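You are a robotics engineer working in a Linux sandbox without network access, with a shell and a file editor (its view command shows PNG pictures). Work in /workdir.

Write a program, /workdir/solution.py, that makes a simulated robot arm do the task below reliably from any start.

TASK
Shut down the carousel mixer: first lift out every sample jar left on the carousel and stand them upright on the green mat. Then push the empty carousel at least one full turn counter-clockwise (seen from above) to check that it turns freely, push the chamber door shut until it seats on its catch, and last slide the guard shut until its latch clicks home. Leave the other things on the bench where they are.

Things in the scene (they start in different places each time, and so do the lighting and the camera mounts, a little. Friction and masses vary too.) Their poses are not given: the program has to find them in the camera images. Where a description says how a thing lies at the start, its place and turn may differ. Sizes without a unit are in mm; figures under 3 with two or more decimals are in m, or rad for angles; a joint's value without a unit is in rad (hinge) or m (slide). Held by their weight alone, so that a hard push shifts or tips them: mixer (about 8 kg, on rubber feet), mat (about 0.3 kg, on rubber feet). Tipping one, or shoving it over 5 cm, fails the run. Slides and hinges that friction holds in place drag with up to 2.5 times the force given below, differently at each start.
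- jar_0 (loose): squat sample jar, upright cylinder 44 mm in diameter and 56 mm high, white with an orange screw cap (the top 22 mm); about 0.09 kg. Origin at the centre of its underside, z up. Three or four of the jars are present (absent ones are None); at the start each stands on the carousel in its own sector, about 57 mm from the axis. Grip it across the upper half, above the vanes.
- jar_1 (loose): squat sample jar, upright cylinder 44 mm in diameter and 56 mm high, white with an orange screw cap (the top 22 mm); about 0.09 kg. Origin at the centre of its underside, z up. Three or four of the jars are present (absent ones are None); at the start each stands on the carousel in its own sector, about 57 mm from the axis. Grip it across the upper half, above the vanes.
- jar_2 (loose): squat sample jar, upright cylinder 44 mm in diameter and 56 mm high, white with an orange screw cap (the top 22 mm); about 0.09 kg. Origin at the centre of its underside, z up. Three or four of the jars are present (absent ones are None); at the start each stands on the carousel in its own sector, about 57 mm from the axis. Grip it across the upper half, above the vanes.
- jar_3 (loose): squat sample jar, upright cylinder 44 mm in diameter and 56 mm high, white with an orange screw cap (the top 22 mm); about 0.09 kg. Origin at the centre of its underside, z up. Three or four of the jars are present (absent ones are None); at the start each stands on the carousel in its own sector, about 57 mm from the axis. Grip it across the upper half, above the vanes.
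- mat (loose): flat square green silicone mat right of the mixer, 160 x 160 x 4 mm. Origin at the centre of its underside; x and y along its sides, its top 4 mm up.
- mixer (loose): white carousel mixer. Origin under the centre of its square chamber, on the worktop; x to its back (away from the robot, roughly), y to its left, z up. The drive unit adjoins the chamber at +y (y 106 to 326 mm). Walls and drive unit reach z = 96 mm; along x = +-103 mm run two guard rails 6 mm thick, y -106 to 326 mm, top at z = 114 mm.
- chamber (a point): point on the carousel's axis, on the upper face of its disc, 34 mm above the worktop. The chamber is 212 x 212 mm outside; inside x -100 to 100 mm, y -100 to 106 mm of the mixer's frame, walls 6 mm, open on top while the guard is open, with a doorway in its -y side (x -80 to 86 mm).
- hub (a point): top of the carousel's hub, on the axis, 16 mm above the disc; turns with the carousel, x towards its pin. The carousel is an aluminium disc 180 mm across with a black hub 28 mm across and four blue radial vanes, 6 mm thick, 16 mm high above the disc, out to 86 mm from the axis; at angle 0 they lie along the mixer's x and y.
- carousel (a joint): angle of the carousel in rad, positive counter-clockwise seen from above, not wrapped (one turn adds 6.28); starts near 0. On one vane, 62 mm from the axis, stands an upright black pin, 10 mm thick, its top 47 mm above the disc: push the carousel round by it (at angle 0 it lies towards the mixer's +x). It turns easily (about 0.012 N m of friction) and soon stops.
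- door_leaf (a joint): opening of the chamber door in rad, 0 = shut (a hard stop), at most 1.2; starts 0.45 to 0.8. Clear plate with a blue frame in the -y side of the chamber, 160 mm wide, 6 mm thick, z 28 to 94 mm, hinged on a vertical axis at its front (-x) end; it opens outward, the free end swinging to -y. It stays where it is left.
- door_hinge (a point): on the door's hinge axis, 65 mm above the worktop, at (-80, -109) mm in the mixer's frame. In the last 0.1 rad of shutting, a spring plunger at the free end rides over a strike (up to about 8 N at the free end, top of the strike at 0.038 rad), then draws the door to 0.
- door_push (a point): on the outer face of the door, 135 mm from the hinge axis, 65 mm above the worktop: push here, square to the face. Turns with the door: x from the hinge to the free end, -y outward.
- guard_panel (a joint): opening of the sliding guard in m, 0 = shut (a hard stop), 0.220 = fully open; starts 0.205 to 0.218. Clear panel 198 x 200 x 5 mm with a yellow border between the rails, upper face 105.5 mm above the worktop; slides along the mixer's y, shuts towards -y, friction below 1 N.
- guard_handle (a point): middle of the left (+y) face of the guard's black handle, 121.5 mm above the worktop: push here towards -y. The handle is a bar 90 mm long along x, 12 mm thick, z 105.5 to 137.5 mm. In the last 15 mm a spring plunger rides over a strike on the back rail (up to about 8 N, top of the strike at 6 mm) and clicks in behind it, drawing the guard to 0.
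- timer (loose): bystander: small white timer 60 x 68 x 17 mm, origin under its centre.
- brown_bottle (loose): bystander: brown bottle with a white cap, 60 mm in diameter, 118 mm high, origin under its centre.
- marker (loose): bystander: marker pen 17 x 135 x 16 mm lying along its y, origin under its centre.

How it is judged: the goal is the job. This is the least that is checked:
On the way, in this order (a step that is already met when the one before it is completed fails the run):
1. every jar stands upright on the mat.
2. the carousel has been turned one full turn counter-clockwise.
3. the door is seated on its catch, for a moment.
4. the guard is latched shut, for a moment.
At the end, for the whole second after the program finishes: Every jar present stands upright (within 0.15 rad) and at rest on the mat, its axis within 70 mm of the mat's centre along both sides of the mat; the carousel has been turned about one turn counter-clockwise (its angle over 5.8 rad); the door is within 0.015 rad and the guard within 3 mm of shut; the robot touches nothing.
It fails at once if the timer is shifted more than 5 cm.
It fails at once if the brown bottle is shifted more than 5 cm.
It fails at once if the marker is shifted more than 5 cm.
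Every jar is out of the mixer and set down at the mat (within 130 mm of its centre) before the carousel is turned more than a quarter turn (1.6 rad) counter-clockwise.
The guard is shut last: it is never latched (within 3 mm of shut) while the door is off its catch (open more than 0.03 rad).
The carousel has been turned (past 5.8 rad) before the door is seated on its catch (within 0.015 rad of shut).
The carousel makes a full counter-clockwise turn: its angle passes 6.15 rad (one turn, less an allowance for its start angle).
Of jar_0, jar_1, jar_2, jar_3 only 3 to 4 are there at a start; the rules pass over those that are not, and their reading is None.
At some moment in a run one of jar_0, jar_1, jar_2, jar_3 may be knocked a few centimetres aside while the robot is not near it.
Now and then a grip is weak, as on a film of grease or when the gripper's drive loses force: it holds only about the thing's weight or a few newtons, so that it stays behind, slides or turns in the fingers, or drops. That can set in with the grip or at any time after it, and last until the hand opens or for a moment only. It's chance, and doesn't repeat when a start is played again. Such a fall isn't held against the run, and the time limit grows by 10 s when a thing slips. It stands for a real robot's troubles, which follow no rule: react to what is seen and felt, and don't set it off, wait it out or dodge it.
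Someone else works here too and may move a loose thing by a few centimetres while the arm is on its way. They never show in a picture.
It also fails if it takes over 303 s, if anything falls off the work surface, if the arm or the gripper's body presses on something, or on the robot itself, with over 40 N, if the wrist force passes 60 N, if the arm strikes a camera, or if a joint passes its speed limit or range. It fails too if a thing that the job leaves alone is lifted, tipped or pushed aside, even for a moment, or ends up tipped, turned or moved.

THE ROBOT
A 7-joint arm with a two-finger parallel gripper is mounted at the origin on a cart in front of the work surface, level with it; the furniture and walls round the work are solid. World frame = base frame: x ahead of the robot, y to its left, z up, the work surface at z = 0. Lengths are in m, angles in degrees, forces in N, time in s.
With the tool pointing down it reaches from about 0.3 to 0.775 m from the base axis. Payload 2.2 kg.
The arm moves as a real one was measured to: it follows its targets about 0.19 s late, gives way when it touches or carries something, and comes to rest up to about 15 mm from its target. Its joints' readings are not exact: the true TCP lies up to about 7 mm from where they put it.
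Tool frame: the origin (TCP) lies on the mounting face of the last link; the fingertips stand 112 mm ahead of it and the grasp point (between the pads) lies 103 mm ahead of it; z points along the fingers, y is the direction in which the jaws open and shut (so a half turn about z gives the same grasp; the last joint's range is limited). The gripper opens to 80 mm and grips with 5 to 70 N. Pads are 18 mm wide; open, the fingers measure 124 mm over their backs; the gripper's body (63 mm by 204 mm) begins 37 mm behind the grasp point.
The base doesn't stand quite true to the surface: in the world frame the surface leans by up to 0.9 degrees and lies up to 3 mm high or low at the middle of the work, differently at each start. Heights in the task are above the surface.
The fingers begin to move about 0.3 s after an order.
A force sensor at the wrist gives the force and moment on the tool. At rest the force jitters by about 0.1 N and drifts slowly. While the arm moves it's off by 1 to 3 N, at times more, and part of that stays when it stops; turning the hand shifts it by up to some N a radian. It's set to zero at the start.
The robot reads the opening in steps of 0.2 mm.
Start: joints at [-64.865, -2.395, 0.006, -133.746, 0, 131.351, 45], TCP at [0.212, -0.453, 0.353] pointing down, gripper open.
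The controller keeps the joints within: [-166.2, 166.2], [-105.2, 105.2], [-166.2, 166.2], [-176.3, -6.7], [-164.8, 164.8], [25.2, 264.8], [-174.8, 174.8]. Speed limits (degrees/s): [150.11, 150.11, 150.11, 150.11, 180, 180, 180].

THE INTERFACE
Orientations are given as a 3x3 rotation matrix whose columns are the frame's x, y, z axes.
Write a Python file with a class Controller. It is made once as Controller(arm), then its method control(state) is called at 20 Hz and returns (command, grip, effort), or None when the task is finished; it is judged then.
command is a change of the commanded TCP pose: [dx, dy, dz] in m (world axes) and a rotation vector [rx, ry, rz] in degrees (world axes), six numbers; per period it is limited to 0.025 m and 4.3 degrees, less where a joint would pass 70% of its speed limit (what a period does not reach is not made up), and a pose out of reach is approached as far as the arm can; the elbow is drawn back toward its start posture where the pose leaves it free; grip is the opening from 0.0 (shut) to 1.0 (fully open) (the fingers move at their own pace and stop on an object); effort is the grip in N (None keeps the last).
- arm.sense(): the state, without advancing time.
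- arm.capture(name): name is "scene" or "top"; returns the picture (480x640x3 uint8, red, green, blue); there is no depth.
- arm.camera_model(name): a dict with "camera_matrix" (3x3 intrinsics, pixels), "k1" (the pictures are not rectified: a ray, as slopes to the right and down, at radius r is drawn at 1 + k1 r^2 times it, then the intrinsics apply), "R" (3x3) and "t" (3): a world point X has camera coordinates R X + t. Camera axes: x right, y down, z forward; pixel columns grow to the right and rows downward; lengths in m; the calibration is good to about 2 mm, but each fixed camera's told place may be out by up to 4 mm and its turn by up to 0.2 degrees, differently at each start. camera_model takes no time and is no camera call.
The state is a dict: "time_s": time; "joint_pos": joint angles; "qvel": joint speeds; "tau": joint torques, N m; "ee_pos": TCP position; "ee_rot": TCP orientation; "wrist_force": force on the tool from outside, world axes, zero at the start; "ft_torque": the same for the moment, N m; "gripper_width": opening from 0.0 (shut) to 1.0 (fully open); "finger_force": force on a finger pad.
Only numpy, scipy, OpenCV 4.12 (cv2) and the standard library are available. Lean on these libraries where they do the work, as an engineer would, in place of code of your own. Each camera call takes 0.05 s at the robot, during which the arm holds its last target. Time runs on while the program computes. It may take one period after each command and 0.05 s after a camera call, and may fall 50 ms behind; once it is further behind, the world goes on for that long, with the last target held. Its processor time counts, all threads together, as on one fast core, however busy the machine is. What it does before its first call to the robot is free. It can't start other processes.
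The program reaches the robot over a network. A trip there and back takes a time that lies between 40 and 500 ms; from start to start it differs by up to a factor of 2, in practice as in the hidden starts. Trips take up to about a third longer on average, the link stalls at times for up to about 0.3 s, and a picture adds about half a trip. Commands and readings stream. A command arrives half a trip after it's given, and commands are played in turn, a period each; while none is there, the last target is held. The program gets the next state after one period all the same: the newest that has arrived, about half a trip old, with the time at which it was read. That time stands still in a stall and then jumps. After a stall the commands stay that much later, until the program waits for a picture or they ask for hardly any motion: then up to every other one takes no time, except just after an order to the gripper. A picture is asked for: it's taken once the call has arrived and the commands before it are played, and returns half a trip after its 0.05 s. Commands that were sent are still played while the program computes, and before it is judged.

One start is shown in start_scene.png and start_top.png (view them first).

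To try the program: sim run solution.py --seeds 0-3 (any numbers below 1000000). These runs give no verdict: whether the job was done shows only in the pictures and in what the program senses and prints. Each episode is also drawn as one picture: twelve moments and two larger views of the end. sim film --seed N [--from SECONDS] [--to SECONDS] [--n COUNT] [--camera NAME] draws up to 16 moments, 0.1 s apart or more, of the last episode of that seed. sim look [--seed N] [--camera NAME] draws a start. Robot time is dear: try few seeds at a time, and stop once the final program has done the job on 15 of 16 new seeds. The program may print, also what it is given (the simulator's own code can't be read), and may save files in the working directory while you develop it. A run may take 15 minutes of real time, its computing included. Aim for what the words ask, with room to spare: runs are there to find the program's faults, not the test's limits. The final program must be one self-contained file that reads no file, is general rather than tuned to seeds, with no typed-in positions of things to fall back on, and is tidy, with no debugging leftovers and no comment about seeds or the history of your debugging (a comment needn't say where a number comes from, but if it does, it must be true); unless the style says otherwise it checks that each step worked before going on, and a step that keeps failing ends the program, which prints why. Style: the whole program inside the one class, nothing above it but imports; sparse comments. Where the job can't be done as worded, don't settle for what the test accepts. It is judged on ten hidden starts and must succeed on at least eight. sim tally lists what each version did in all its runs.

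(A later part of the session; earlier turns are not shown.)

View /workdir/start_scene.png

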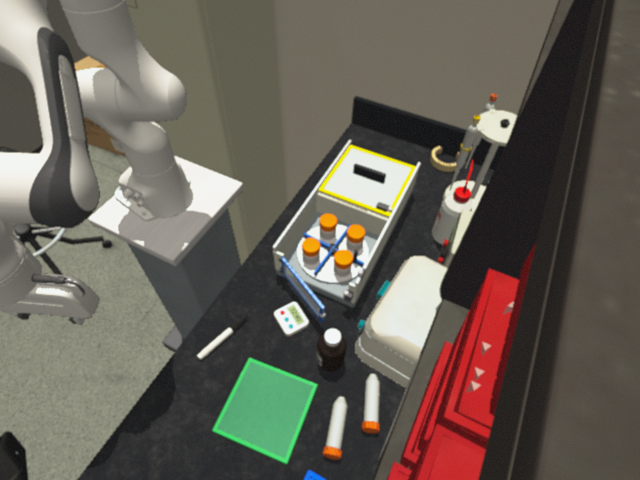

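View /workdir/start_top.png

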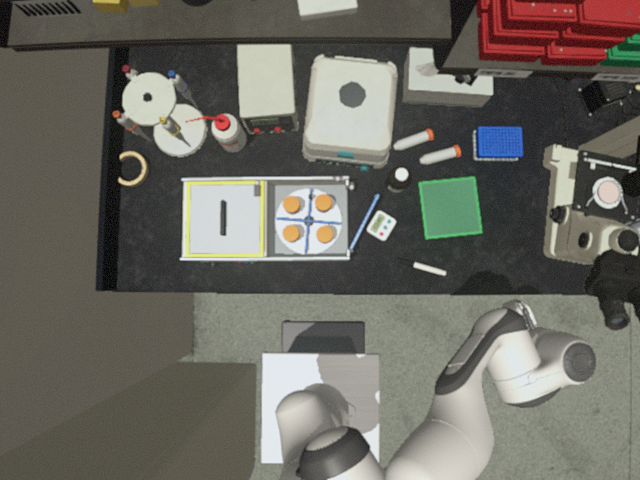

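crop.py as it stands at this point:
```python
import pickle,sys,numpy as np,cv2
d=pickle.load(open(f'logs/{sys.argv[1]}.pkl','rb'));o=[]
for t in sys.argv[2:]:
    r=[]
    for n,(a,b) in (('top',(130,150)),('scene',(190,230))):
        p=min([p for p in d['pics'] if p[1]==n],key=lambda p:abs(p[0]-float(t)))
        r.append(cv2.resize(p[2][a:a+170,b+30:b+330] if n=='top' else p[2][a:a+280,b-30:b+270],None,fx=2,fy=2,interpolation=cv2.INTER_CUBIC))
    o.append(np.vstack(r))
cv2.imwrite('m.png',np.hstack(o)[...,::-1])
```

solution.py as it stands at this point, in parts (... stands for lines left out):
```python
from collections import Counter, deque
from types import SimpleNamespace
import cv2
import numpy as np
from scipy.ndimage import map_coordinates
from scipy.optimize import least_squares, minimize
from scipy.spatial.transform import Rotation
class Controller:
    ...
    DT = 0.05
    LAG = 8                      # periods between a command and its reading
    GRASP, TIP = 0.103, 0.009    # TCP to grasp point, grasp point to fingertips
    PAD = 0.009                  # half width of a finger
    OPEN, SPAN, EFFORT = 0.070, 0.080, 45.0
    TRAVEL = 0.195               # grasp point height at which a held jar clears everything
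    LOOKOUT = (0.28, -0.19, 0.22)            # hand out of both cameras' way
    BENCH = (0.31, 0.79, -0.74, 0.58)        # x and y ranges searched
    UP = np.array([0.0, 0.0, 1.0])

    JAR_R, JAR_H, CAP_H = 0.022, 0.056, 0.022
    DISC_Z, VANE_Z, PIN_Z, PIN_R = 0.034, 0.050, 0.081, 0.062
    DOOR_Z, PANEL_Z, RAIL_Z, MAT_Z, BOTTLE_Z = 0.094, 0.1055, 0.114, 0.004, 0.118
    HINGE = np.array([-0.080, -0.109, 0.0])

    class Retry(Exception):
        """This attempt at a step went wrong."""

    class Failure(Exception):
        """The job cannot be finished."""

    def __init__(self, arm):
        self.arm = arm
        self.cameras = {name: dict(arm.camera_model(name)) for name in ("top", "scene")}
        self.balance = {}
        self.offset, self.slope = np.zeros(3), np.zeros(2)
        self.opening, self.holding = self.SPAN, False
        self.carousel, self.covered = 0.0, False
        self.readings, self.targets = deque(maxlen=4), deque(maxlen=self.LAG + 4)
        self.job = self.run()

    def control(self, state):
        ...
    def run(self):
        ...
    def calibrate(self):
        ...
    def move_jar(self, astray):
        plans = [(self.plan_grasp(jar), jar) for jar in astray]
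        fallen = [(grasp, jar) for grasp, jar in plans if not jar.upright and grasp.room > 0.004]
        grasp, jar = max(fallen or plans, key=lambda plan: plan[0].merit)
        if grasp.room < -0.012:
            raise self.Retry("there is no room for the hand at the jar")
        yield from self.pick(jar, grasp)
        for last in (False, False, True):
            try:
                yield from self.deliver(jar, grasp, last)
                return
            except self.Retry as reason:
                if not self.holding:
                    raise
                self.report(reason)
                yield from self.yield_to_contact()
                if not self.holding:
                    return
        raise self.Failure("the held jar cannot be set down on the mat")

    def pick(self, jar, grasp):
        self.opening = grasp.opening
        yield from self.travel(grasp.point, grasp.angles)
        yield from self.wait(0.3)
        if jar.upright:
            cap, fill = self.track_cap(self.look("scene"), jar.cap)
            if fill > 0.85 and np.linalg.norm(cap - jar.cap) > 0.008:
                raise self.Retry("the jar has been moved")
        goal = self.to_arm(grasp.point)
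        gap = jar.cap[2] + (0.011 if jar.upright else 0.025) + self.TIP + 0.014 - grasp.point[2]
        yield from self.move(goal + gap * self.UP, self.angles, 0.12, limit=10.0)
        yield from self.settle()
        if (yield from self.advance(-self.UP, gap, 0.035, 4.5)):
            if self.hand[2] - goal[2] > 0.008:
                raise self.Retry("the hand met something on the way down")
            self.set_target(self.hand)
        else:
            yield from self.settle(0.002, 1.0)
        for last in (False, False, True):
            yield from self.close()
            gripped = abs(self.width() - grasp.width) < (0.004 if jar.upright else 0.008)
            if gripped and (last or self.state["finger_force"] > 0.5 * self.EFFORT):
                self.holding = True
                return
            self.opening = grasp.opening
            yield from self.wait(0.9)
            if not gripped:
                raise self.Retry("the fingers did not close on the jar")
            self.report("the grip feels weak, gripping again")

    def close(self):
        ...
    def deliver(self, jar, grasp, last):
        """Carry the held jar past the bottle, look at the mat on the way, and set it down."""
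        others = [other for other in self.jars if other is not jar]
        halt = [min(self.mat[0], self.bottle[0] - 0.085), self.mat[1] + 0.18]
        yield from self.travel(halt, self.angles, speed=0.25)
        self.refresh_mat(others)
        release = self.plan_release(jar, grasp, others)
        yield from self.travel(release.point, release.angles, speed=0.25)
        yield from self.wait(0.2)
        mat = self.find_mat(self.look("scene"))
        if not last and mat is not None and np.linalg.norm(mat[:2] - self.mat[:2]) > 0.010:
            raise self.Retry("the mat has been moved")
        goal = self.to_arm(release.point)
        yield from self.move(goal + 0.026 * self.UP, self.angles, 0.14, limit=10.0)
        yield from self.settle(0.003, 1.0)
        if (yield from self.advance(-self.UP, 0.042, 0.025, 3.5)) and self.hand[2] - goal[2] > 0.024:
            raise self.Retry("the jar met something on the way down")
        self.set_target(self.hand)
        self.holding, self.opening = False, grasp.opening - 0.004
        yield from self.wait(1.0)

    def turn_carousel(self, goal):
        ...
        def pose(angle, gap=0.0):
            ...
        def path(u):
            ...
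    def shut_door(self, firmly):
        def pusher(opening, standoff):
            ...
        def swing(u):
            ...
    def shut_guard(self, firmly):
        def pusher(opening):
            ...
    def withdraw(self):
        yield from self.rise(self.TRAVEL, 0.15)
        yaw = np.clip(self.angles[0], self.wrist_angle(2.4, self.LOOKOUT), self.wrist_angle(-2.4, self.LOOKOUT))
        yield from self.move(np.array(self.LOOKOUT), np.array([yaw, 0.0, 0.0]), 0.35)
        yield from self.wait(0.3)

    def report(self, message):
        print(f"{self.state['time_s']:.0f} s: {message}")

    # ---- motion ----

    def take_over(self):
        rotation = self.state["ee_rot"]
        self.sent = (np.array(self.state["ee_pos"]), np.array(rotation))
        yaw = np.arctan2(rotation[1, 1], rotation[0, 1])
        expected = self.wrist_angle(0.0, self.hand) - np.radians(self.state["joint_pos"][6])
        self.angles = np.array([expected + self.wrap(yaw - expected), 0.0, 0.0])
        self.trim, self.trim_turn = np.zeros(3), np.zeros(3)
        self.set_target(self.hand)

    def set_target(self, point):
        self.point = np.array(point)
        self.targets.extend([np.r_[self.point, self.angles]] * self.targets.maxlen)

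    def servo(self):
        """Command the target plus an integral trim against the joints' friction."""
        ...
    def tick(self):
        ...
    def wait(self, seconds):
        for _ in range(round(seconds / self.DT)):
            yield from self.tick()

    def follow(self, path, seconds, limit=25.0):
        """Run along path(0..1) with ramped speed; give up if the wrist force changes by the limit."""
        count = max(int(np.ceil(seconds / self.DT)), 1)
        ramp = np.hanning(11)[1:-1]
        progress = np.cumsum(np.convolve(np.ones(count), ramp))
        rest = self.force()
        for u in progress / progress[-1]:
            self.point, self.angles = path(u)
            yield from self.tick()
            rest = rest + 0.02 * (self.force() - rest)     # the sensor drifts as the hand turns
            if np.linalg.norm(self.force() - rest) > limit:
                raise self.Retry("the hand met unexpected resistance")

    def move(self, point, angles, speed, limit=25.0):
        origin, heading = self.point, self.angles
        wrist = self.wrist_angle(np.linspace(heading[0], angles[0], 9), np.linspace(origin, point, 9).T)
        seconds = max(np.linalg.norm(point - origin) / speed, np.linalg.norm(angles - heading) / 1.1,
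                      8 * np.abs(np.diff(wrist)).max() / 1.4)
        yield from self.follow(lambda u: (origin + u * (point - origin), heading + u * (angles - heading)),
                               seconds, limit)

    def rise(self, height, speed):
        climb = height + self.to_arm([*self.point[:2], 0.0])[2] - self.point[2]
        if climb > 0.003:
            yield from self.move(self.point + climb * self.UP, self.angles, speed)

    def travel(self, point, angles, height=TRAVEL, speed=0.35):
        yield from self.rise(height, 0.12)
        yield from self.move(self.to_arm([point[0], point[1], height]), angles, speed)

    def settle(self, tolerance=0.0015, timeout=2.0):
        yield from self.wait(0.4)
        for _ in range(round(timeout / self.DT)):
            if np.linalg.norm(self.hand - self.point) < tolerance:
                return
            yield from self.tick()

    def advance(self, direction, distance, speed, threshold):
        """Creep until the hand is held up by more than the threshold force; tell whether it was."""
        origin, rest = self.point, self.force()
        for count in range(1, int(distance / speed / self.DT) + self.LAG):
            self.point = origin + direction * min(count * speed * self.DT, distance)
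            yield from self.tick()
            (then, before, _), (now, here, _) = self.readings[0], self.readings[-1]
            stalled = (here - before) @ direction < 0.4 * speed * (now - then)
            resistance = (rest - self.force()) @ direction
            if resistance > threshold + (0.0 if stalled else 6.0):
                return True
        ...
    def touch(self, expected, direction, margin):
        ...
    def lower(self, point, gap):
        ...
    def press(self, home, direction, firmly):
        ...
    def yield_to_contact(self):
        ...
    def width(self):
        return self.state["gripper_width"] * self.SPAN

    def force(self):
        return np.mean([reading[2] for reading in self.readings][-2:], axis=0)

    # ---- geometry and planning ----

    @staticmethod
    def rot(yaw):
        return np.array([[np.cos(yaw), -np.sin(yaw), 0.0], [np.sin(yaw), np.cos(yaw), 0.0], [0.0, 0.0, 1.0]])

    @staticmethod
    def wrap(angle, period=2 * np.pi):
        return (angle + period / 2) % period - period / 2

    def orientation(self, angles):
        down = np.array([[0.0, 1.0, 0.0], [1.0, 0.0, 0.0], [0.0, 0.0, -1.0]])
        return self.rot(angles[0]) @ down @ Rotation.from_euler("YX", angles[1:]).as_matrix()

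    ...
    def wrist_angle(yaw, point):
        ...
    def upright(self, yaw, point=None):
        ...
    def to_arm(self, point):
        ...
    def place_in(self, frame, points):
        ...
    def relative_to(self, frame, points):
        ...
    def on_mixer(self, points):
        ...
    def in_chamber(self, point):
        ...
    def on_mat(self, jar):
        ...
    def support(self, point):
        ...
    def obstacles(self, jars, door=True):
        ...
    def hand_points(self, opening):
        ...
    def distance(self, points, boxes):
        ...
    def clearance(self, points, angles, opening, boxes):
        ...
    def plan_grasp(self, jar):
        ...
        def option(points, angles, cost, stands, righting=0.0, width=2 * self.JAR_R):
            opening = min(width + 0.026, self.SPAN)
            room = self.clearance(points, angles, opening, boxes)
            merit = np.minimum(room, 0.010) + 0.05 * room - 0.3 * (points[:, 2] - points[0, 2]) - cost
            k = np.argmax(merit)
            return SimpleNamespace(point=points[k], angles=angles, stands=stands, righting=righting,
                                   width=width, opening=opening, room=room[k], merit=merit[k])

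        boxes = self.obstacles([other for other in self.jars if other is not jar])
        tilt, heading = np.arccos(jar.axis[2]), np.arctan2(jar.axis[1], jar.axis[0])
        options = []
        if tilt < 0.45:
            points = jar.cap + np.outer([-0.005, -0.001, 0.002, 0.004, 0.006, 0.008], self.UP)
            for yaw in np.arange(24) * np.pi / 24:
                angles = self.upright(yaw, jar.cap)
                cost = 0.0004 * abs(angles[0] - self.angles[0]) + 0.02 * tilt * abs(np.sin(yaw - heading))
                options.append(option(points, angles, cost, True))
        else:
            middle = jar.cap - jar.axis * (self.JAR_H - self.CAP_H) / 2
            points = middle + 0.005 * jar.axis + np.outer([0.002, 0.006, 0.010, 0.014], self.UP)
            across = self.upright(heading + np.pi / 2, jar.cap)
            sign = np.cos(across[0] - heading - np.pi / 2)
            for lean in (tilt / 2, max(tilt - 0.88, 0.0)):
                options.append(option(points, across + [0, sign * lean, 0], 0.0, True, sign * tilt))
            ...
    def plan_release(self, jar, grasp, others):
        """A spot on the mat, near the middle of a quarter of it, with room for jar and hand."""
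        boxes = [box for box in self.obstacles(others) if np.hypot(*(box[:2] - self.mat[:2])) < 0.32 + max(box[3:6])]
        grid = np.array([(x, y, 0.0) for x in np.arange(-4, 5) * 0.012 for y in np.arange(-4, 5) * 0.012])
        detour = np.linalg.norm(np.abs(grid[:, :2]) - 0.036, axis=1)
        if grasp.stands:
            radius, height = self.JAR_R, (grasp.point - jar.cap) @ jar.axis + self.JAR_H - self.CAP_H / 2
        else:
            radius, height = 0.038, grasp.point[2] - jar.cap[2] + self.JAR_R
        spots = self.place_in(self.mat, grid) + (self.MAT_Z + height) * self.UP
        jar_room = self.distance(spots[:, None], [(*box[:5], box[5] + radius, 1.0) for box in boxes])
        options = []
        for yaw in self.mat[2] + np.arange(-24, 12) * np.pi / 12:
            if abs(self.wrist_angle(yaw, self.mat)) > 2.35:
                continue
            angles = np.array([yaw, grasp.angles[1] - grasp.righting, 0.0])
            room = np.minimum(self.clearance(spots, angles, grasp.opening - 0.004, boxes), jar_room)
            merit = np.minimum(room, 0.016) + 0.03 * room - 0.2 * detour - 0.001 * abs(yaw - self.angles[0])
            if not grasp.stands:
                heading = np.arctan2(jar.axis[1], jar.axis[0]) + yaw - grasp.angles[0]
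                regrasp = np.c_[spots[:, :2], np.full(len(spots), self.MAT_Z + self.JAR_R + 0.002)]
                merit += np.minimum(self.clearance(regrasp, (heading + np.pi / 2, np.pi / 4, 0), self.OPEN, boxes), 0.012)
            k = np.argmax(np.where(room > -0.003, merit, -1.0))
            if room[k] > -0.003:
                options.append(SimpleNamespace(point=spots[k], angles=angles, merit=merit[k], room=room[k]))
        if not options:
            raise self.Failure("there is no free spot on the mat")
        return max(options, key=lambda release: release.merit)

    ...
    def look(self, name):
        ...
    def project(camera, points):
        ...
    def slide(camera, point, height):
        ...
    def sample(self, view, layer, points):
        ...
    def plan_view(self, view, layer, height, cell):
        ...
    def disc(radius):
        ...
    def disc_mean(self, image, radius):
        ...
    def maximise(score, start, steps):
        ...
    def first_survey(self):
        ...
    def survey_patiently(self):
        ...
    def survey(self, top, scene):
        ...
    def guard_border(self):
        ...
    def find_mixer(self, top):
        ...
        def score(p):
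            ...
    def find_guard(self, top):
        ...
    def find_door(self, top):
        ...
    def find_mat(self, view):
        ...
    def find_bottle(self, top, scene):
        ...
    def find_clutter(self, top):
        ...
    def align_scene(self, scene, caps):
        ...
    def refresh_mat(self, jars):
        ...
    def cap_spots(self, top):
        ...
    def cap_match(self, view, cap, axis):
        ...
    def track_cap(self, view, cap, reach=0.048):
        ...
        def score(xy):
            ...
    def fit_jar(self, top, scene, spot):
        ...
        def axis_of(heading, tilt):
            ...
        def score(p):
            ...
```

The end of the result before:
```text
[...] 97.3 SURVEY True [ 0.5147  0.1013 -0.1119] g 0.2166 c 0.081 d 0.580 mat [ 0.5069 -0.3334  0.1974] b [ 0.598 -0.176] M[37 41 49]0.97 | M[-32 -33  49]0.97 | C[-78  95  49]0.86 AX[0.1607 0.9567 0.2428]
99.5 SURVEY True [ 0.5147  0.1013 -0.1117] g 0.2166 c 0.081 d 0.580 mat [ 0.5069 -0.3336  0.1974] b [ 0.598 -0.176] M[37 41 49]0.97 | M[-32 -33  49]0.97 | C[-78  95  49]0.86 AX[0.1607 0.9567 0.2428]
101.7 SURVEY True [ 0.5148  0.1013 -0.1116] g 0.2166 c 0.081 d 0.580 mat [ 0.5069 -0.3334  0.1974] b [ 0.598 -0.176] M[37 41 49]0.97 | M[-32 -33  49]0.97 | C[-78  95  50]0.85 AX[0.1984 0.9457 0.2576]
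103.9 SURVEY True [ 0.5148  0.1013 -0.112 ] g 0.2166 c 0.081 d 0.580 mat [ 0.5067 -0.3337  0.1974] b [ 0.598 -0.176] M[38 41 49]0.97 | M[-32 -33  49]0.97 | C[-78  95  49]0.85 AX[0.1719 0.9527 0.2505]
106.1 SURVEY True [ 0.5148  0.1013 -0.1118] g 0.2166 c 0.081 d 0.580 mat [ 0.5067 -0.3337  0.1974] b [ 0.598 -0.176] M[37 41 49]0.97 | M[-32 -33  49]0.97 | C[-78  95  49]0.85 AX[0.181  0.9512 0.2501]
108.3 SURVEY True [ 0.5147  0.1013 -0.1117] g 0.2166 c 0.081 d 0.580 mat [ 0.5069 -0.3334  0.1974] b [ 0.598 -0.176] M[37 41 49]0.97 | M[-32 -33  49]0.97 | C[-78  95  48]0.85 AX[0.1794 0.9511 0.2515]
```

```bash
cd /workdir; python3 - <<'E'
import pickle,numpy as np
np.set_printoptions(precision=0,suppress=True,linewidth=200)
T=pickle.load(open('logs/004.pkl','rb'))['T']
for r in T[(T[:,0]>49)&(T[:,0]<78)][::7]: print('%.1f'%r[0],r[1:4]*1e3,(r[4:7]-r[1:4])*1e3,np.degrees(r[15:18]),r[18:21],r[21:28],r[7:10])
E
python3 crop.py 005 90.7; sim film --seed 3 --from 55 --to 84 --n 12 --camera scene
```

View /workdir/m.png

```text
49.0 [ 281. -190.  220.] [ 64. -17.  -7.] [-45.  -0.   0.] [-12.  15.  -1.] [  -3.  -10.  -22. -147.  -26.  126.   -5.] [-1. -1. -1.]
49.4 [ 280. -190.  220.] [-3. -8.  2.] [-45.   0.   0.] [-1.  4. -1.] [ -10.  -29.  -27. -161.  -21.  131.  -18.] [-2. -1.  0.]
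50.5 [ 292. -200.  217.] [-18.  13.   5.] [-40.   4.   0.] [-3.  4. -5.] [ -10.  -31.  -26. -164.  -19.  132.  -20.] [-1. -0.  0.]
50.9 [ 330. -231.  208.] [-48.  40.  12.] [-24.  17.   0.] [-11.   8. -16.] [ -10.  -30.  -29. -163.  -14.  135.  -30.] [-1.  0.  0.]
51.2 [ 369. -263.  199.] [-56.  45.  13.] [-7. 30.  0.] [-12.   3. -18.] [   0.  -21.  -43. -155.    5.  135.  -63.] [-2. -1.  0.]
51.5 [ 396. -285.  193.] [-47.  35.  16.] [ 5. 39.  0.] [ -9.  -0. -14.] [   4.    0.  -49. -137.   28.  116.  -98.] [-1. -1. -1.]
51.9 [ 396. -286.  193.] [-11.   8.   2.] [ 5. 40.  0.] [-2.  1. -1.] [  -7.   19.  -40. -119.   33.   98. -113.] [ 0. -1. -0.]
52.2 [ 396. -286.  180.] [-5.  5.  3.] [ 5. 40.  0.] [-1.  1. -0.] [ -14.   21.  -33. -116.   33.   97. -113.] [-1. -0. -0.]
52.6 [ 396. -286.  139.] [-4.  5. 41.] [ 5. 40.  0.] [ 1. -0. -0.] [ -20.   21.  -27. -116.   33.   97. -113.] [-1.  0.  0.]
52.9 [ 396. -286.   97.] [-3.  4. 50.] [ 5. 40.  0.] [ 1.  0. -0.] [ -25.   24.  -22. -116.   33.  101. -114.] [-0. -0.  0.]
53.3 [ 396. -286.   68.] [-4.  3. 34.] [ 5. 40.  0.] [ 0.  1. -0.] [ -29.   28.  -16. -116.   33.  106. -115.] [-0. -0. -1.]
53.6 [ 396. -286.   68.] [-2.  2.  4.] [ 5. 40.  0.] [ 1.  0. -0.] [ -33.   32.  -12. -115.   32.  109. -116.] [-1. -0. -1.]
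54.0 [ 396. -286.   68.] [ 1. -1.  3.] [ 5. 40.  0.] [ 0. -0.  1.] [ -36.   32.   -8. -114.   31.  110. -116.] [-1. -1. -0.]
54.4 [ 396. -286.   68.] [ 1. -2.  2.] [ 5. 40.  0.] [ 0. -1.  1.] [ -39.   32.   -6. -114.   30.  111. -115.] [-0. -1.  0.]
54.7 [ 396. -286.   68.] [ 2. -2.  1.] [ 5. 40.  0.] [ 0. -1.  1.] [ -41.   32.   -3. -114.   28.  111. -114.] [-0. -0. -0.]
55.0 [ 396. -286.   68.] [ 3. -3.  1.] [ 5. 40.  0.] [ 0. -0.  0.] [ -43.   32.   -1. -114.   27.  112. -113.] [-1. -1. -0.]
55.4 [ 396. -286.   68.] [ 2. -2. -1.] [ 5. 40.  0.] [ 0. -0.  0.] [ -45.   32.    0. -114.   27.  112. -112.] [-1. -0. -0.]
55.8 [ 396. -286.   68.] [ 1. -1. -2.] [ 5. 40.  0.] [ 0. -0.  0.] [ -46.   32.    2. -115.   26.  113. -112.] [-1. -0. -0.]
56.1 [ 396. -286.   57.] [ 0. -0.  8.] [ 5. 40.  0.] [0. 0. 0.] [ -47.   32.    3. -115.   25.  113. -111.] [-0. -1. -0.]
56.5 [ 396. -286.   45.] [-1.  1. 16.] [ 5. 40.  0.] [-0. -0.  0.] [ -48.   32.    4. -116.   25.  114. -111.] [-1. -0.  0.]
56.8 [ 396. -286.   34.] [-3.  2. 16.] [ 5. 40.  0.] [-0.  0. -0.] [ -49.   34.    5. -116.   24.  116. -111.] [-0. -1. -0.]
57.1 [ 396. -286.   34.] [-4.  4.  4.] [ 5. 40.  0.] [-0.  0. -0.] [ -50.   35.    6. -116.   24.  117. -111.] [-1. -0. -0.]
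57.5 [ 396. -286.   34.] [-2.  2.  4.] [ 5. 40.  0.] [-0.  0.  0.] [ -50.   35.    7. -115.   24.  117. -111.] [-0. -0. -0.]
57.9 [ 396. -286.   34.] [-0.  0.  3.] [ 5. 40.  0.] [-0. -0.  0.] [ -51.   36.    7. -115.   23.  117. -111.] [-1. -1. -0.]
58.2 [ 396. -286.   34.] [ 0. -0.  1.] [ 5. 40.  0.] [-0.  0.  0.] [ -52.   36.    8. -114.   23.  117. -111.] [-1. -0. -0.]
58.5 [ 396. -286.   34.] [ 0. -0. -0.] [ 5. 40.  0.] [0. 0. 0.] [ -52.   37.    8. -114.   22.  117. -110.] [-0. -0. -0.]
58.9 [ 396. -286.   34.] [-0. -0. -0.] [ 5. 40.  0.] [0. 0. 0.] [ -52.   37.    9. -114.   22.  117. -110.] [-1. -0. -0.]
59.2 [ 396. -286.   46.] [  0.  -0. -13.] [ 5. 40.  0.] [0. 0. 0.] [ -53.   37.    9. -114.   22.  117. -110.] [-1. -0. -0.]
59.6 [ 396. -286.   87.] [  3.  -1. -51.] [ 5. 40.  0.] [-0. -0. -0.] [ -53.   36.    9. -114.   22.  117. -110.] [-1. -0. -2.]
60.0 [ 396. -286.  128.] [  9.  -6. -57.] [ 5. 40.  0.] [-1. -1. -0.] [ -54.   33.   10. -114.   22.  114. -108.] [-1.  1. -1.]
60.3 [ 396. -286.  169.] [  8.  -6. -55.] [ 5. 40.  0.] [-0. -1. -0.] [ -54.   27.   10. -115.   22.  110. -107.] [-0. -0. -2.]
60.6 [ 396. -286.  193.] [  4.  -3. -37.] [ 5. 40.  0.] [-0. -0.  0.] [ -54.   22.   10. -115.   22.  105. -106.] [-1. -0. -2.]
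61.0 [ 409. -264.  193.] [-12. -22. -10.] [ 5. 40.  0.] [-0. -0.  0.] [ -55.   19.   10. -116.   22.  103. -105.] [-0.  0. -1.]
61.4 [ 452. -192.  194.] [-50. -75. -13.] [ 5. 40.  0.] [1. 1. 0.] [ -54.   19.   12. -117.   22.  103. -104.] [-2. -2. -1.]
61.7 [ 493. -122.  196.] [-46. -70.  -8.] [ 5. 40.  0.] [1. 1. 1.] [ -49.   17.   15. -120.   27.  106.  -98.] [-1. -0. -1.]
62.3 [ 502. -109.  196.] [-7.  5. -5.] [ 5. 39.  0.] [1. 1. 1.] [ -41.   17.   18. -121.   31.  111.  -91.] [-0.  0. -1.]
62.6 [ 501. -143.  196.] [-5. 37. -5.] [11. 25.  0.] [14.  3. -5.] [ -41.   17.   18. -121.   31.  111.  -91.] [-1. -0. -1.]
63.0 [ 499. -192.  195.] [-0. 48. -7.] [19.  5.  0.] [22.  6. -9.] [ -39.   15.   16. -121.   21.  118.  -90.] [-1. -0.  0.]
63.3 [ 497. -240.  195.] [ 5. 49. -3.] [ 28. -16.   0.] [21.  9. -9.] [ -35.   11.   13. -125.    3.  131.  -88.] [-0. -1. -1.]
63.7 [ 496. -288.  195.] [ 4. 45. -3.] [ 36. -36.   0.] [ 18.  12. -10.] [ -32.    9.    7. -132.  -21.  150.  -79.] [-0.  0. -0.]
64.0 [ 495. -322.  194.] [-4. 40.  1.] [ 42. -50.   0.] [14. 12. -9.] [ -29.    9.   -4. -135.  -63.  166.  -53.] [-0. -1. -1.]
64.4 [ 495. -323.  194.] [-11.  24.   1.] [ 42. -50.   0.] [ 7.  6. -5.] [ -28.   10.   -9. -132. -100.  170.  -22.] [-1. -2. -1.]
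65.0 [ 495. -323.  167.] [-5. 21. 27.] [ 42. -50.   0.] [ 6.  6. -5.] [ -28.   11.   -8. -131. -103.  170.  -18.] [-0. -0. -1.]
65.3 [ 495. -323.  118.] [-5. 24. 54.] [ 42. -50.   0.] [ 6.  5. -4.] [ -30.   14.   -6. -129. -113.  169.   -9.] [-1. -0. -0.]
65.7 [ 495. -323.   72.] [-3. 20. 54.] [ 42. -50.   0.] [ 6.  5. -3.] [ -34.   21.   -0. -126. -124.  167.    2.] [ 0. -0. -1.]
66.0 [ 495. -323.   62.] [-0. 16. 18.] [ 42. -50.   0.] [ 5.  5. -3.] [ -39.   27.    5. -123. -132.  162.    9.] [-1. -1. -1.]
66.4 [ 495. -323.   62.] [ 3. 12. -1.] [ 42. -50.   0.] [ 5.  5. -3.] [ -43.   31.    9. -121. -135.  160.   11.] [-0.  0. -1.]
66.7 [ 495. -323.   62.] [4. 8. 2.] [ 42. -50.   0.] [ 5.  4. -2.] [ -45.   31.   12. -121. -137.  159.   11.] [-1. -1. -1.]
67.1 [ 495. -323.   62.] [3. 4. 1.] [ 42. -50.   0.] [ 5.  4. -2.] [ -48.   31.   14. -121. -139.  158.   11.] [-0. -0. -1.]
67.4 [ 495. -323.   56.] [1. 0. 6.] [ 42. -50.   0.] [ 5.  3. -1.] [ -50.   32.   16. -121. -140.  158.   11.] [-0. -1. -1.]
67.8 [ 495. -323.   47.] [-0. -1. 11.] [ 42. -50.   0.] [ 5.  3. -1.] [ -52.   33.   17. -121. -141.  157.   11.] [-0. -0. -1.]
68.1 [ 495. -323.   39.] [-1.  0. 10.] [ 42. -50.   0.] [ 5.  3. -1.] [ -53.   34.   18. -121. -142.  156.   11.] [-1. -0. -1.]
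68.5 [ 495. -323.   30.] [-2.  1. 10.] [ 42. -50.   0.] [ 5.  3. -1.] [ -54.   35.   19. -121. -142.  155.   11.] [-0. -0. -1.]
68.8 [ 494. -323.   38.] [ 0. -0. -0.] [ 42. -50.   0.] [ 4.  3. -1.] [ -54.   36.   20. -121. -143.  154.   11.] [-2.  0.  4.]
69.2 [ 494. -323.   38.] [ 2. -2.  0.] [ 42. -50.   0.] [ 4.  3. -1.] [ -55.   36.   20. -121. -143.  154.   11.] [-0. -1.  0.]
69.5 [ 494. -323.   38.] [ 3. -2.  1.] [ 42. -50.   0.] [ 4.  3. -1.] [ -55.   36.   20. -121. -143.  154.   11.] [-0. -1. -0.]
69.9 [ 494. -323.   40.] [ 3. -2. -1.] [ 42. -50.   0.] [ 4.  3. -1.] [ -55.   36.   20. -121. -143.  154.   11.] [-0. -1. -0.]
70.2 [ 494. -323.   83.] [  3.  -2. -43.] [ 42. -50.   0.] [ 4.  2. -1.] [ -55.   36.   21. -121. -143.  154.   11.] [-0. -1. -0.]
70.6 [ 494. -323.  135.] [  7.  -3. -73.] [ 42. -50.   0.] [ 4.  2. -1.] [ -56.   33.   21. -121. -141.  155.   10.] [-0. -1. -1.]
70.9 [ 494. -323.  185.] [  7.  -3. -65.] [ 42. -50.   0.] [ 4.  1. -1.] [ -56.   25.   21. -123. -135.  160.    5.] [ 1. -0.  0.]
71.3 [ 493. -322.  195.] [  6.  -0. -24.] [ 42. -50.   0.] [ 4.  1. -1.] [ -57.   18.   21. -126. -127.  165.   -2.] [-0. -1. -0.]
71.6 [ 427. -281.  203.] [ 64. -38. -12.] [ 42. -35.   0.] [-8. -9. -1.] [ -57.   14.   20. -128. -123.  167.   -5.] [ 0. -0. -0.]
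72.0 [ 334. -223.  214.] [124. -76. -25.] [ 42. -13.   0.] [-17. -16.  -2.] [ -57.    9.   17. -136.  -94.  173.  -34.] [-1. -1. -1.]
72.3 [ 280. -190.  220.] [145. -87. -19.] [42. -0.  0.] [-21. -19.  -2.] [ -56.    0.   17. -148.  -51.  174.  -74.] [-0. -1. -1.]
72.7 [ 280. -190.  220.] [104. -61. -16.] [42.  0.  0.] [-16. -12.  -1.] [ -46.   -8.   12. -155.  -19.  165. -102.] [ 0.  0. -1.]
73.7 [ 309. -147.  216.] [  66. -100.  -11.] [47.  0.  0.] [-15. -12.  -6.] [ -44.  -10.   10. -157.  -17.  164. -104.] [-0. -1. -0.]
74.1 [377. -47. 207.] [  21. -159.   -3.] [59.  0.  0.] [-13. -14. -13.] [ -40.  -10.   12. -157.  -17.  163. -103.] [-1. -1. -1.]
74.4 [444.  52. 199.] [  18. -145.    6.] [71.  0.  0.] [-10. -16. -13.] [ -32.   -7.   21. -152.  -19.  162.  -97.] [-1. -0. -1.]
74.8 [465.  82. 196.] [ 63. -76.   1.] [75.  0.  0.] [ -8. -16.  -5.] [ -24.    4.   24. -141.  -27.  158.  -91.] [ 1. -1. -1.]
75.4 [465.  82. 195.] [ 94. -40.  -8.] [75.  0.  0.] [ -7. -16.  -1.] [ -17.   10.   20. -134.  -29.  157.  -90.] [ 0. -1. -0.]
75.7 [465.  82. 167.] [ 94. -39.  20.] [75.  0.  0.] [ -7. -16.  -1.] [ -15.   10.   19. -134.  -29.  157.  -90.] [-0. -1. -0.]
76.1 [465.  82. 126.] [ 89. -38.  42.] [75.  0.  0.] [ -7. -15.  -1.] [ -11.   12.   15. -134.  -30.  157.  -90.] [ 0. -1.  1.]
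76.4 [465.  82. 114.] [ 84. -35.  12.] [75.  0.  0.] [ -7. -14.  -1.] [  -7.   17.   10. -134.  -34.  161.  -85.] [-0. -1. -0.]
76.8 [465.  82. 114.] [ 82. -32.  -6.] [75.  0.  0.] [ -7. -13.  -1.] [  -3.   19.    7. -134.  -34.  163.  -85.] [-0. -1.  0.]
77.1 [465.  82. 114.] [ 83. -28.  -5.] [75.  0.  0.] [ -6. -13.  -1.] [  -2.   19.    6. -134.  -33.  163.  -85.] [-0. -0.  0.]
77.5 [465.  82. 114.] [ 84. -24.  -4.] [75.  0.  0.] [ -6. -13.  -1.] [  -0.   19.    5. -134.  -30.  163.  -87.] [-0. -1.  0.]
77.8 [465.  82. 114.] [ 85. -20.  -4.] [75.  0.  0.] [ -5. -13.  -1.] [   1.   19.    4. -134.  -27.  163.  -89.] [-0. -1. -0.]
picture: /workdir/pics/part_1_3.png
```

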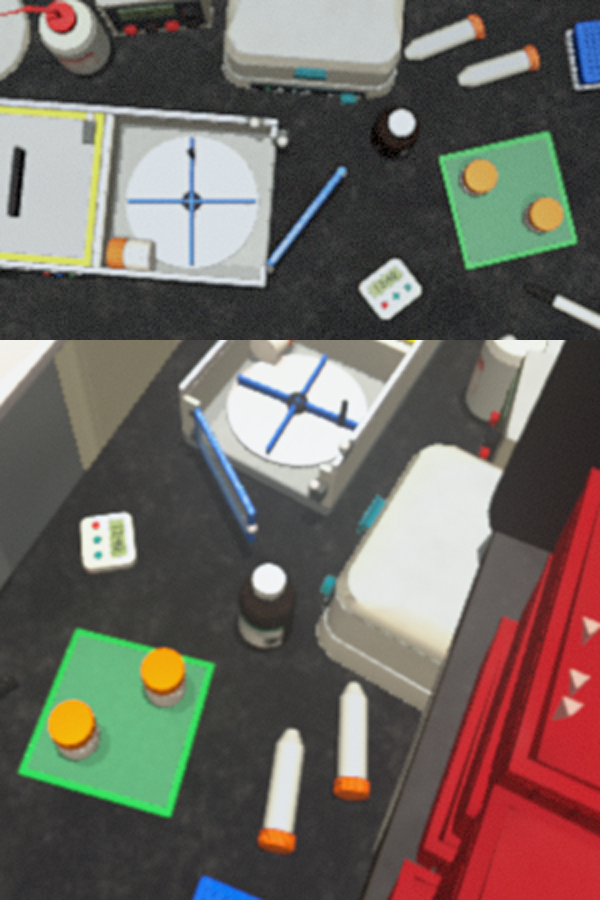

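```bash
cd /workdir; python3 - <<'E'
s=open('solution.py').read()
def between(a,b,new):
    global s
    i=s.index(a);j=s.index(b,i);s=s[:i]+new+s[j:]
def rep(a,b):
    global s
    assert a in s,a
    s=s.replace(a,b)
rep('''    UP = np.array([0.0, 0.0, 1.0])
''','''    UP = np.array([0.0, 0.0, 1.0])
    DOWNWARD = np.array([[0.0, 1.0, 0.0], [1.0, 0.0, 0.0], [0.0, 0.0, -1.0]])

    # Modified Denavit-Hartenberg rows (a, d, alpha in quarter turns), joint ranges, joint speeds used.
    LINKS = ((0, 0.333, 0), (0, 0, -1), (0, 0.316, 1), (0.0825, 0, 1), (-0.0825, 0.384, -1), (0, 0, 1), (0.088, 0.107, 1))
    RANGES = np.radians([[-166.2, -105.2, -166.2, -176.3, -164.8, 25.2, -174.8],
                         [166.2, 105.2, 166.2, -6.7, 164.8, 264.8, 174.8]])
    JOINT_SPEEDS = np.radians([75, 75, 75, 80, 80, 80, 90])
''')
between('    def take_over','    def set_target','''    def take_over(self):
        """Make the measured pose the target; also after the arm has left out part of a command."""
        rotation = np.array(self.state["ee_rot"])
        self.sent = (np.array(self.state["ee_pos"]), rotation)
        self.angles = Rotation.from_matrix(rotation @ self.DOWNWARD.T).as_euler("ZXY")
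        self.angles[0] = self.yaw + self.wrap(self.angles[0] - self.yaw)
        self.trim, self.trim_turn = np.zeros(3), np.zeros(3)
        self.set_target(self.hand)

'''.replace("self.angles = Rotation","yaw = self.wrist_angle(np.radians(self.state[\"joint_pos\"][6]), self.hand) if self.angles is None else self.angles[0]\n        self.angles = Rotation").replace("self.yaw","yaw"))
rep("        self.balance = {}\n","        self.balance, self.angles = {}, None\n")
between('    def move(self','    def rise','''    def move(self, point, angles, speed, limit=25.0):
        """A straight move, slowed wherever a joint would have to hurry."""
        origin, heading = self.point, self.angles
        seconds = max(np.linalg.norm(point - origin) / speed, np.linalg.norm(angles - heading) / 1.1, self.DT)
        shares = np.linspace(0, 1, 5 + int(8 * seconds))
        joints = self.joint_path(point, angles, shares)
        needed = (np.abs(np.diff(joints, axis=0)) / self.JOINT_SPEEDS).max(1)
        times = np.r_[0, np.cumsum(np.maximum(needed, seconds * shares[1]))]

        def path(u):
            share = np.interp(u * times[-1], times, shares)
            return origin + share * (point - origin), heading + share * (angles - heading)

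        yield from self.follow(path, times[-1], limit)

    def fly(self, point, angles, speed):
        """Move through free space and make sure that the hand has arrived."""
        for _ in range(3):
            yield from self.move(point, angles, speed)
            yield from self.wait(0.2)
            for _ in range(30):
                turn = Rotation.from_matrix(self.state["ee_rot"] @ self.orientation(angles).T).magnitude()
                if np.linalg.norm(self.hand - point) < 0.014 and turn < 0.06:
                    return
                yield from self.tick()
            self.take_over()
            speed /= 2
        raise self.Retry("the arm does not reach its target")

''')
rep("yield from self.move(self.to_arm([point[0], point[1], height]), angles, speed)","yield from self.fly(self.to_arm([point[0], point[1], height]), angles, speed)")
rep('''        yield from self.move(np.array(self.LOOKOUT), np.array([yaw, 0.0, 0.0]), 0.35)
        yield from self.wait(0.3)
''','''        yield from self.fly(np.array(self.LOOKOUT), np.array([yaw, 0.0, 0.0]), 0.35)
''')
rep("        yield from self.travel(grasp.point, grasp.angles)\n        yield from self.wait(0.3)\n","        yield from self.travel(grasp.point, grasp.angles)\n")
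rep("release.angles, speed=0.25)\n        yield from self.wait(0.2)\n","release.angles, speed=0.25)\n")
rep('''        yield from self.travel(halt, self.angles, speed=0.25)
''','''        yield from self.rise(self.TRAVEL, 0.12)
        yield from self.move(self.to_arm([*halt, self.TRAVEL]), self.angles, 0.25)
''')
rep('''                return
            yield from self.tick()

    def advance''','''                return
            yield from self.tick()
        if np.linalg.norm(self.hand - self.point) > 0.012:
            raise self.Retry("the hand does not settle on its target")

    def advance''')
between("        down = np.array([[0.0, 1.0","    @staticmethod\n    def wrist_angle",'''        return Rotation.from_euler("ZXY", angles).as_matrix() @ self.DOWNWARD

    def kinematics(self, joints):
        """Grasp point, tool orientation and Jacobian."""
        point, rotation, origins, axes = np.zeros(3), np.eye(3), [], []
        for (a, d, alpha), joint in zip(self.LINKS, joints):
            point = point + a * rotation[:, 0]
            if alpha:
                rotation = rotation @ [[1, 0, 0], [0, 0, -alpha], [0, alpha, 0]]
            point = point + d * rotation[:, 2]
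            rotation = rotation @ self.rot(joint)
            origins.append(point)
            axes.append(rotation[:, 2])
        point = point + self.GRASP * rotation[:, 2]
        return point, rotation @ self.rot(-np.pi / 4), np.c_[np.cross(axes, point - np.array(origins)), axes].T

    def joint_path(self, point, angles, shares):
        """Roughly the joint angles along a straight move from the present target."""
        joints, path = np.radians(self.state["joint_pos"]), []
        for share in np.r_[0.0, shares]:
            here, rotation, jacobian = self.kinematics(joints)
            turn = self.orientation(self.angles + share * (angles - self.angles)) @ rotation.T
            error = np.r_[self.point + share * (point - self.point) - here, cv2.Rodrigues(turn)[0].ravel()]
            joints = joints + jacobian.T @ np.linalg.solve(jacobian @ jacobian.T + 1e-4 * np.eye(6), error)
            path.append(joints)
        return np.array(path[1:])

    def strain(self, point, angles):
        """A cost for leaning poses that take a joint towards the end of its range."""
        if angles[1] == 0.0:
            return 0.0
        joints = self.joint_path(self.to_arm(point), angles, np.linspace(0, 1, 16))[-1]
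        used = np.abs(2 * (joints - self.RANGES[0]) / (self.RANGES[1] - self.RANGES[0]) - 1).max()
        return np.interp(used, [0.7, 0.88, 0.95], [0.0, 0.004, 0.05])

''')
rep("options.append(option(points, across + [0, sign * lean, 0], 0.0, True, sign * tilt))",'''angles = across + [0, sign * lean, 0]
                options.append(option(points, angles, self.strain(middle, angles), True, sign * tilt))''')
between("        if grasp.stands:\n            radius, height","        jar_room",'''        if grasp.stands:
            radius, height, centre = self.JAR_R, self.JAR_H - self.CAP_H / 2, jar.cap
        else:
            radius, height, centre = 0.038, self.JAR_R, jar.cap - jar.axis * (self.JAR_H - self.CAP_H) / 2
        hold = (grasp.point - centre) @ self.orientation(grasp.angles)
        spots = self.place_in(self.mat, grid) + (self.MAT_Z + height) * self.UP
''')
rep("room = np.minimum(self.clearance(spots, angles, grasp.opening - 0.004, boxes), jar_room)","points = spots + self.orientation(angles) @ hold\n            room = np.minimum(self.clearance(points, angles, grasp.opening - 0.004, boxes), jar_room)")
rep('''            if not grasp.stands:
                heading''','''            merit -= self.strain(spots.mean(0), angles)
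            if not grasp.stands:
                heading''')
rep('''                regrasp = np.c_[spots[:, :2], np.full(len(spots), self.MAT_Z + self.JAR_R + 0.002)]
                merit += np.minimum(self.clearance(regrasp, (heading + np.pi / 2, np.pi / 4, 0), self.OPEN, boxes), 0.012)
''','''                regrasp = (heading + np.pi / 2, np.pi / 4, 0.0)
                merit += np.minimum(self.clearance(spots + 0.002 * self.UP, regrasp, self.OPEN, boxes), 0.012)
''')
rep("SimpleNamespace(point=spots[k], angles=angles, merit","SimpleNamespace(point=points[k], angles=angles, merit")
rep('raise self.Retry("there is no room for the hand at the jar")','raise self.Failure("a jar lies where there is no room for the hand")')
open('solution.py','w').write(s)
E
python3 - <<'E'
import pickle,numpy as np,time
from solution import Controller
class A:
    def camera_model(s,n): return {}
c=Controller(A());T=pickle.load(open('logs/004.pkl','rb'))['T']
print(max(np.abs(c.kinematics(np.radians(r[21:28]))[0]-r[4:7]).max() for r in T[::20]))
st=pickle.load(open('data/p00.pkl','rb'))['st'];print(np.abs(c.kinematics(np.radians(st['joint_pos']))[1]-st['ee_rot']).max())
c.state=st;c.hand=st['ee_pos']+.103*st['ee_rot'][:,2];c.take_over();print(np.degrees(c.angles))
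t=time.time();print(np.degrees(c.joint_path(np.array([.5,.1,.2]),np.array([-1.6,0,0]),np.linspace(0,1,20))[-1]),time.time()-t)
E
(cat solution.py wrap.txt drop.txt; echo "DROPS={1:(lambda s:[.47,-.2],-.9,.10),4:(lambda s:s.place_in(s.mat,[-.03,.05,0]),-1.,.085)}") > devd.py; sim run devd.py --seeds 3; tail -n +18 logs/006.txt
```

```text
6.38378239159465e-16
1.0471281741142313e-06
[-1.54859288e+02 -1.70776056e-01 -3.07501493e-04]
[ -28.03213319    5.18075002   39.35610501 -134.40849588   -4.88752091
  138.45254664   61.64161509] 0.008036136627197266
seed 3: ran (138.17 s, 2.03 s of it while the program computed)
  peaks (forces smoothed over 0.04 s; joint_speed as a share of its limit): {'wrist_N': 12.59, 'joint_speed': 0.61}; upsets: ['jar_2 knocked at 31.1 s', 'mat was moved 25 mm at 45.0 s']
  printed:
    49 s: moving the jars: TEST DROP
    112 s: moving the jars: TEST DROP
    Stopped: TEST END
    /workdir/logs/006 136.0 SURVEY True [ 0.5211  0.1067 -0.0016] g 0.2132 c -0.133 d 0.606 mat [ 0.5287 -0.2926 -0.0571] b [ 0.58  -0.152] M[-34 -28  49]0.98 | M[36 36 49]0.98 | M[ 40 -32  49]0.97
seed 3 drawn, picture: /workdir/pics/film_25_3.png
1 run
52.2 SURVEY True [ 0.5211  0.1067 -0.0016] g 0.2132 c -0.133 d 0.606 mat [ 0.5286 -0.2927 -0.0571] b [ 0.583 -0.158] M[-130  -10   22]1.00 AX[-0.1082 -0.9941  0.    ] | C[42 38 79]0.92 | C[-60 -29  79]0.91
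52.2 pick [ 0.3998 -0.2829  0.036 ] [-6. 40.  0.] room 0.0094 True [-0.1082 -0.9941  0.    ]
60.2   adv [-0. -0. -1.] False at [-125.3055 -385.8831   42.7505] dF [ 0.4  0.1 -0.1]
62.2 lifted w 0.0407 f 44.1
65.1 place [-0.0225 -0.0396  0.037 ] [-108.  -50.    0.] room 0.0491
72.1   adv [-0. -0. -1.] True at [ -16.9792 -437.2821   35.2483] dF [-0.8  0.4  4.1]
77.3 SURVEY True [ 0.5211  0.1067 -0.0015] g 0.2131 c -0.133 d 0.606 mat [ 0.5287 -0.2926 -0.0555] b [ 0.583 -0.158] M[-34 -28  49]0.98 | C[42 38 79]0.92 | C[-60 -29  79]0.91
77.3 pick [0.4612 0.078  0.083 ] [-105.    0.    0.] room 0.0119 True [0. 0. 1.]
79.5   track [ 0.1 -2.2] 0.95
82.5   adv [-0. -0. -1.] False at [-60.7362 -29.0309  85.829 ] dF [0.4 0.2 0.1]
83.8 lifted w 0.0430 f 45.0
86.3   track [-0.3  0.6] 0.98
86.3 place [ 0.036 -0.036  0.053] [-108.    0.    0.] room 0.0221
91.6   adv [-0. -0. -1.] True at [  43.7857 -438.1929   56.0885] dF [-0.6  0.2  3.8]
95.6 SURVEY True [ 0.5211  0.1067 -0.0014] g 0.2131 c -0.134 d 0.612 mat [ 0.5287 -0.2925 -0.0545] b [ 0.583 -0.158] M[-34 -28  49]0.98 | M[ 41 -33  49]0.98 | C[42 38 79]0.92
95.6 pick [0.5633 0.1448 0.085 ] [-128.    0.    0.] room 0.0100 True [0. 0. 1.]
98.2   track [ 0.4 -1.4] 0.93
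103.1   adv [-0. -0. -1.] False at [39.3431 37.4482 87.4898] dF [-0.6  0.2 -0.1]
105.0 lifted w 0.0430 f 45.0
116.2 SURVEY True [ 0.5211  0.1067 -0.0014] g 0.2132 c -0.133 d 0.606 mat [ 0.5288 -0.2927 -0.054 ] b [ 0.58  -0.152] M[-75 100  45]0.99 | M[-34 -28  49]0.98 | M[ 40 -32  49]0.97
116.2 pick [ 0.4596 -0.1884  0.04  ] [-112.    0.    0.] room 0.0260 True [0. 0. 1.]
118.4   track [ 0.3 -0.6] 0.98
122.8   adv [-0. -0. -1.] False at [ -61.3644 -295.1867   40.6936] dF [ 0.3 -0.3  0.1]
124.2 lifted w 0.0440 f 43.4
126.6   track [0.2 0.6] 0.98
126.6   track [-0.9  1.3] 0.98
126.6 place [0.036 0.036 0.044] [-183.    0.    0.] room 0.0204
132.1   adv [-0. -0. -1.] True at [  47.2397 -366.5331   44.3297] dF [-0.7  0.1  3.7]
136.0 SURVEY True [ 0.5211  0.1067 -0.0016] g 0.2132 c -0.133 d 0.606 mat [ 0.5287 -0.2926 -0.0571] b [ 0.58  -0.152] M[-34 -28  49]0.98 | M[36 36 49]0.98 | M[ 40 -32  49]0.97
```

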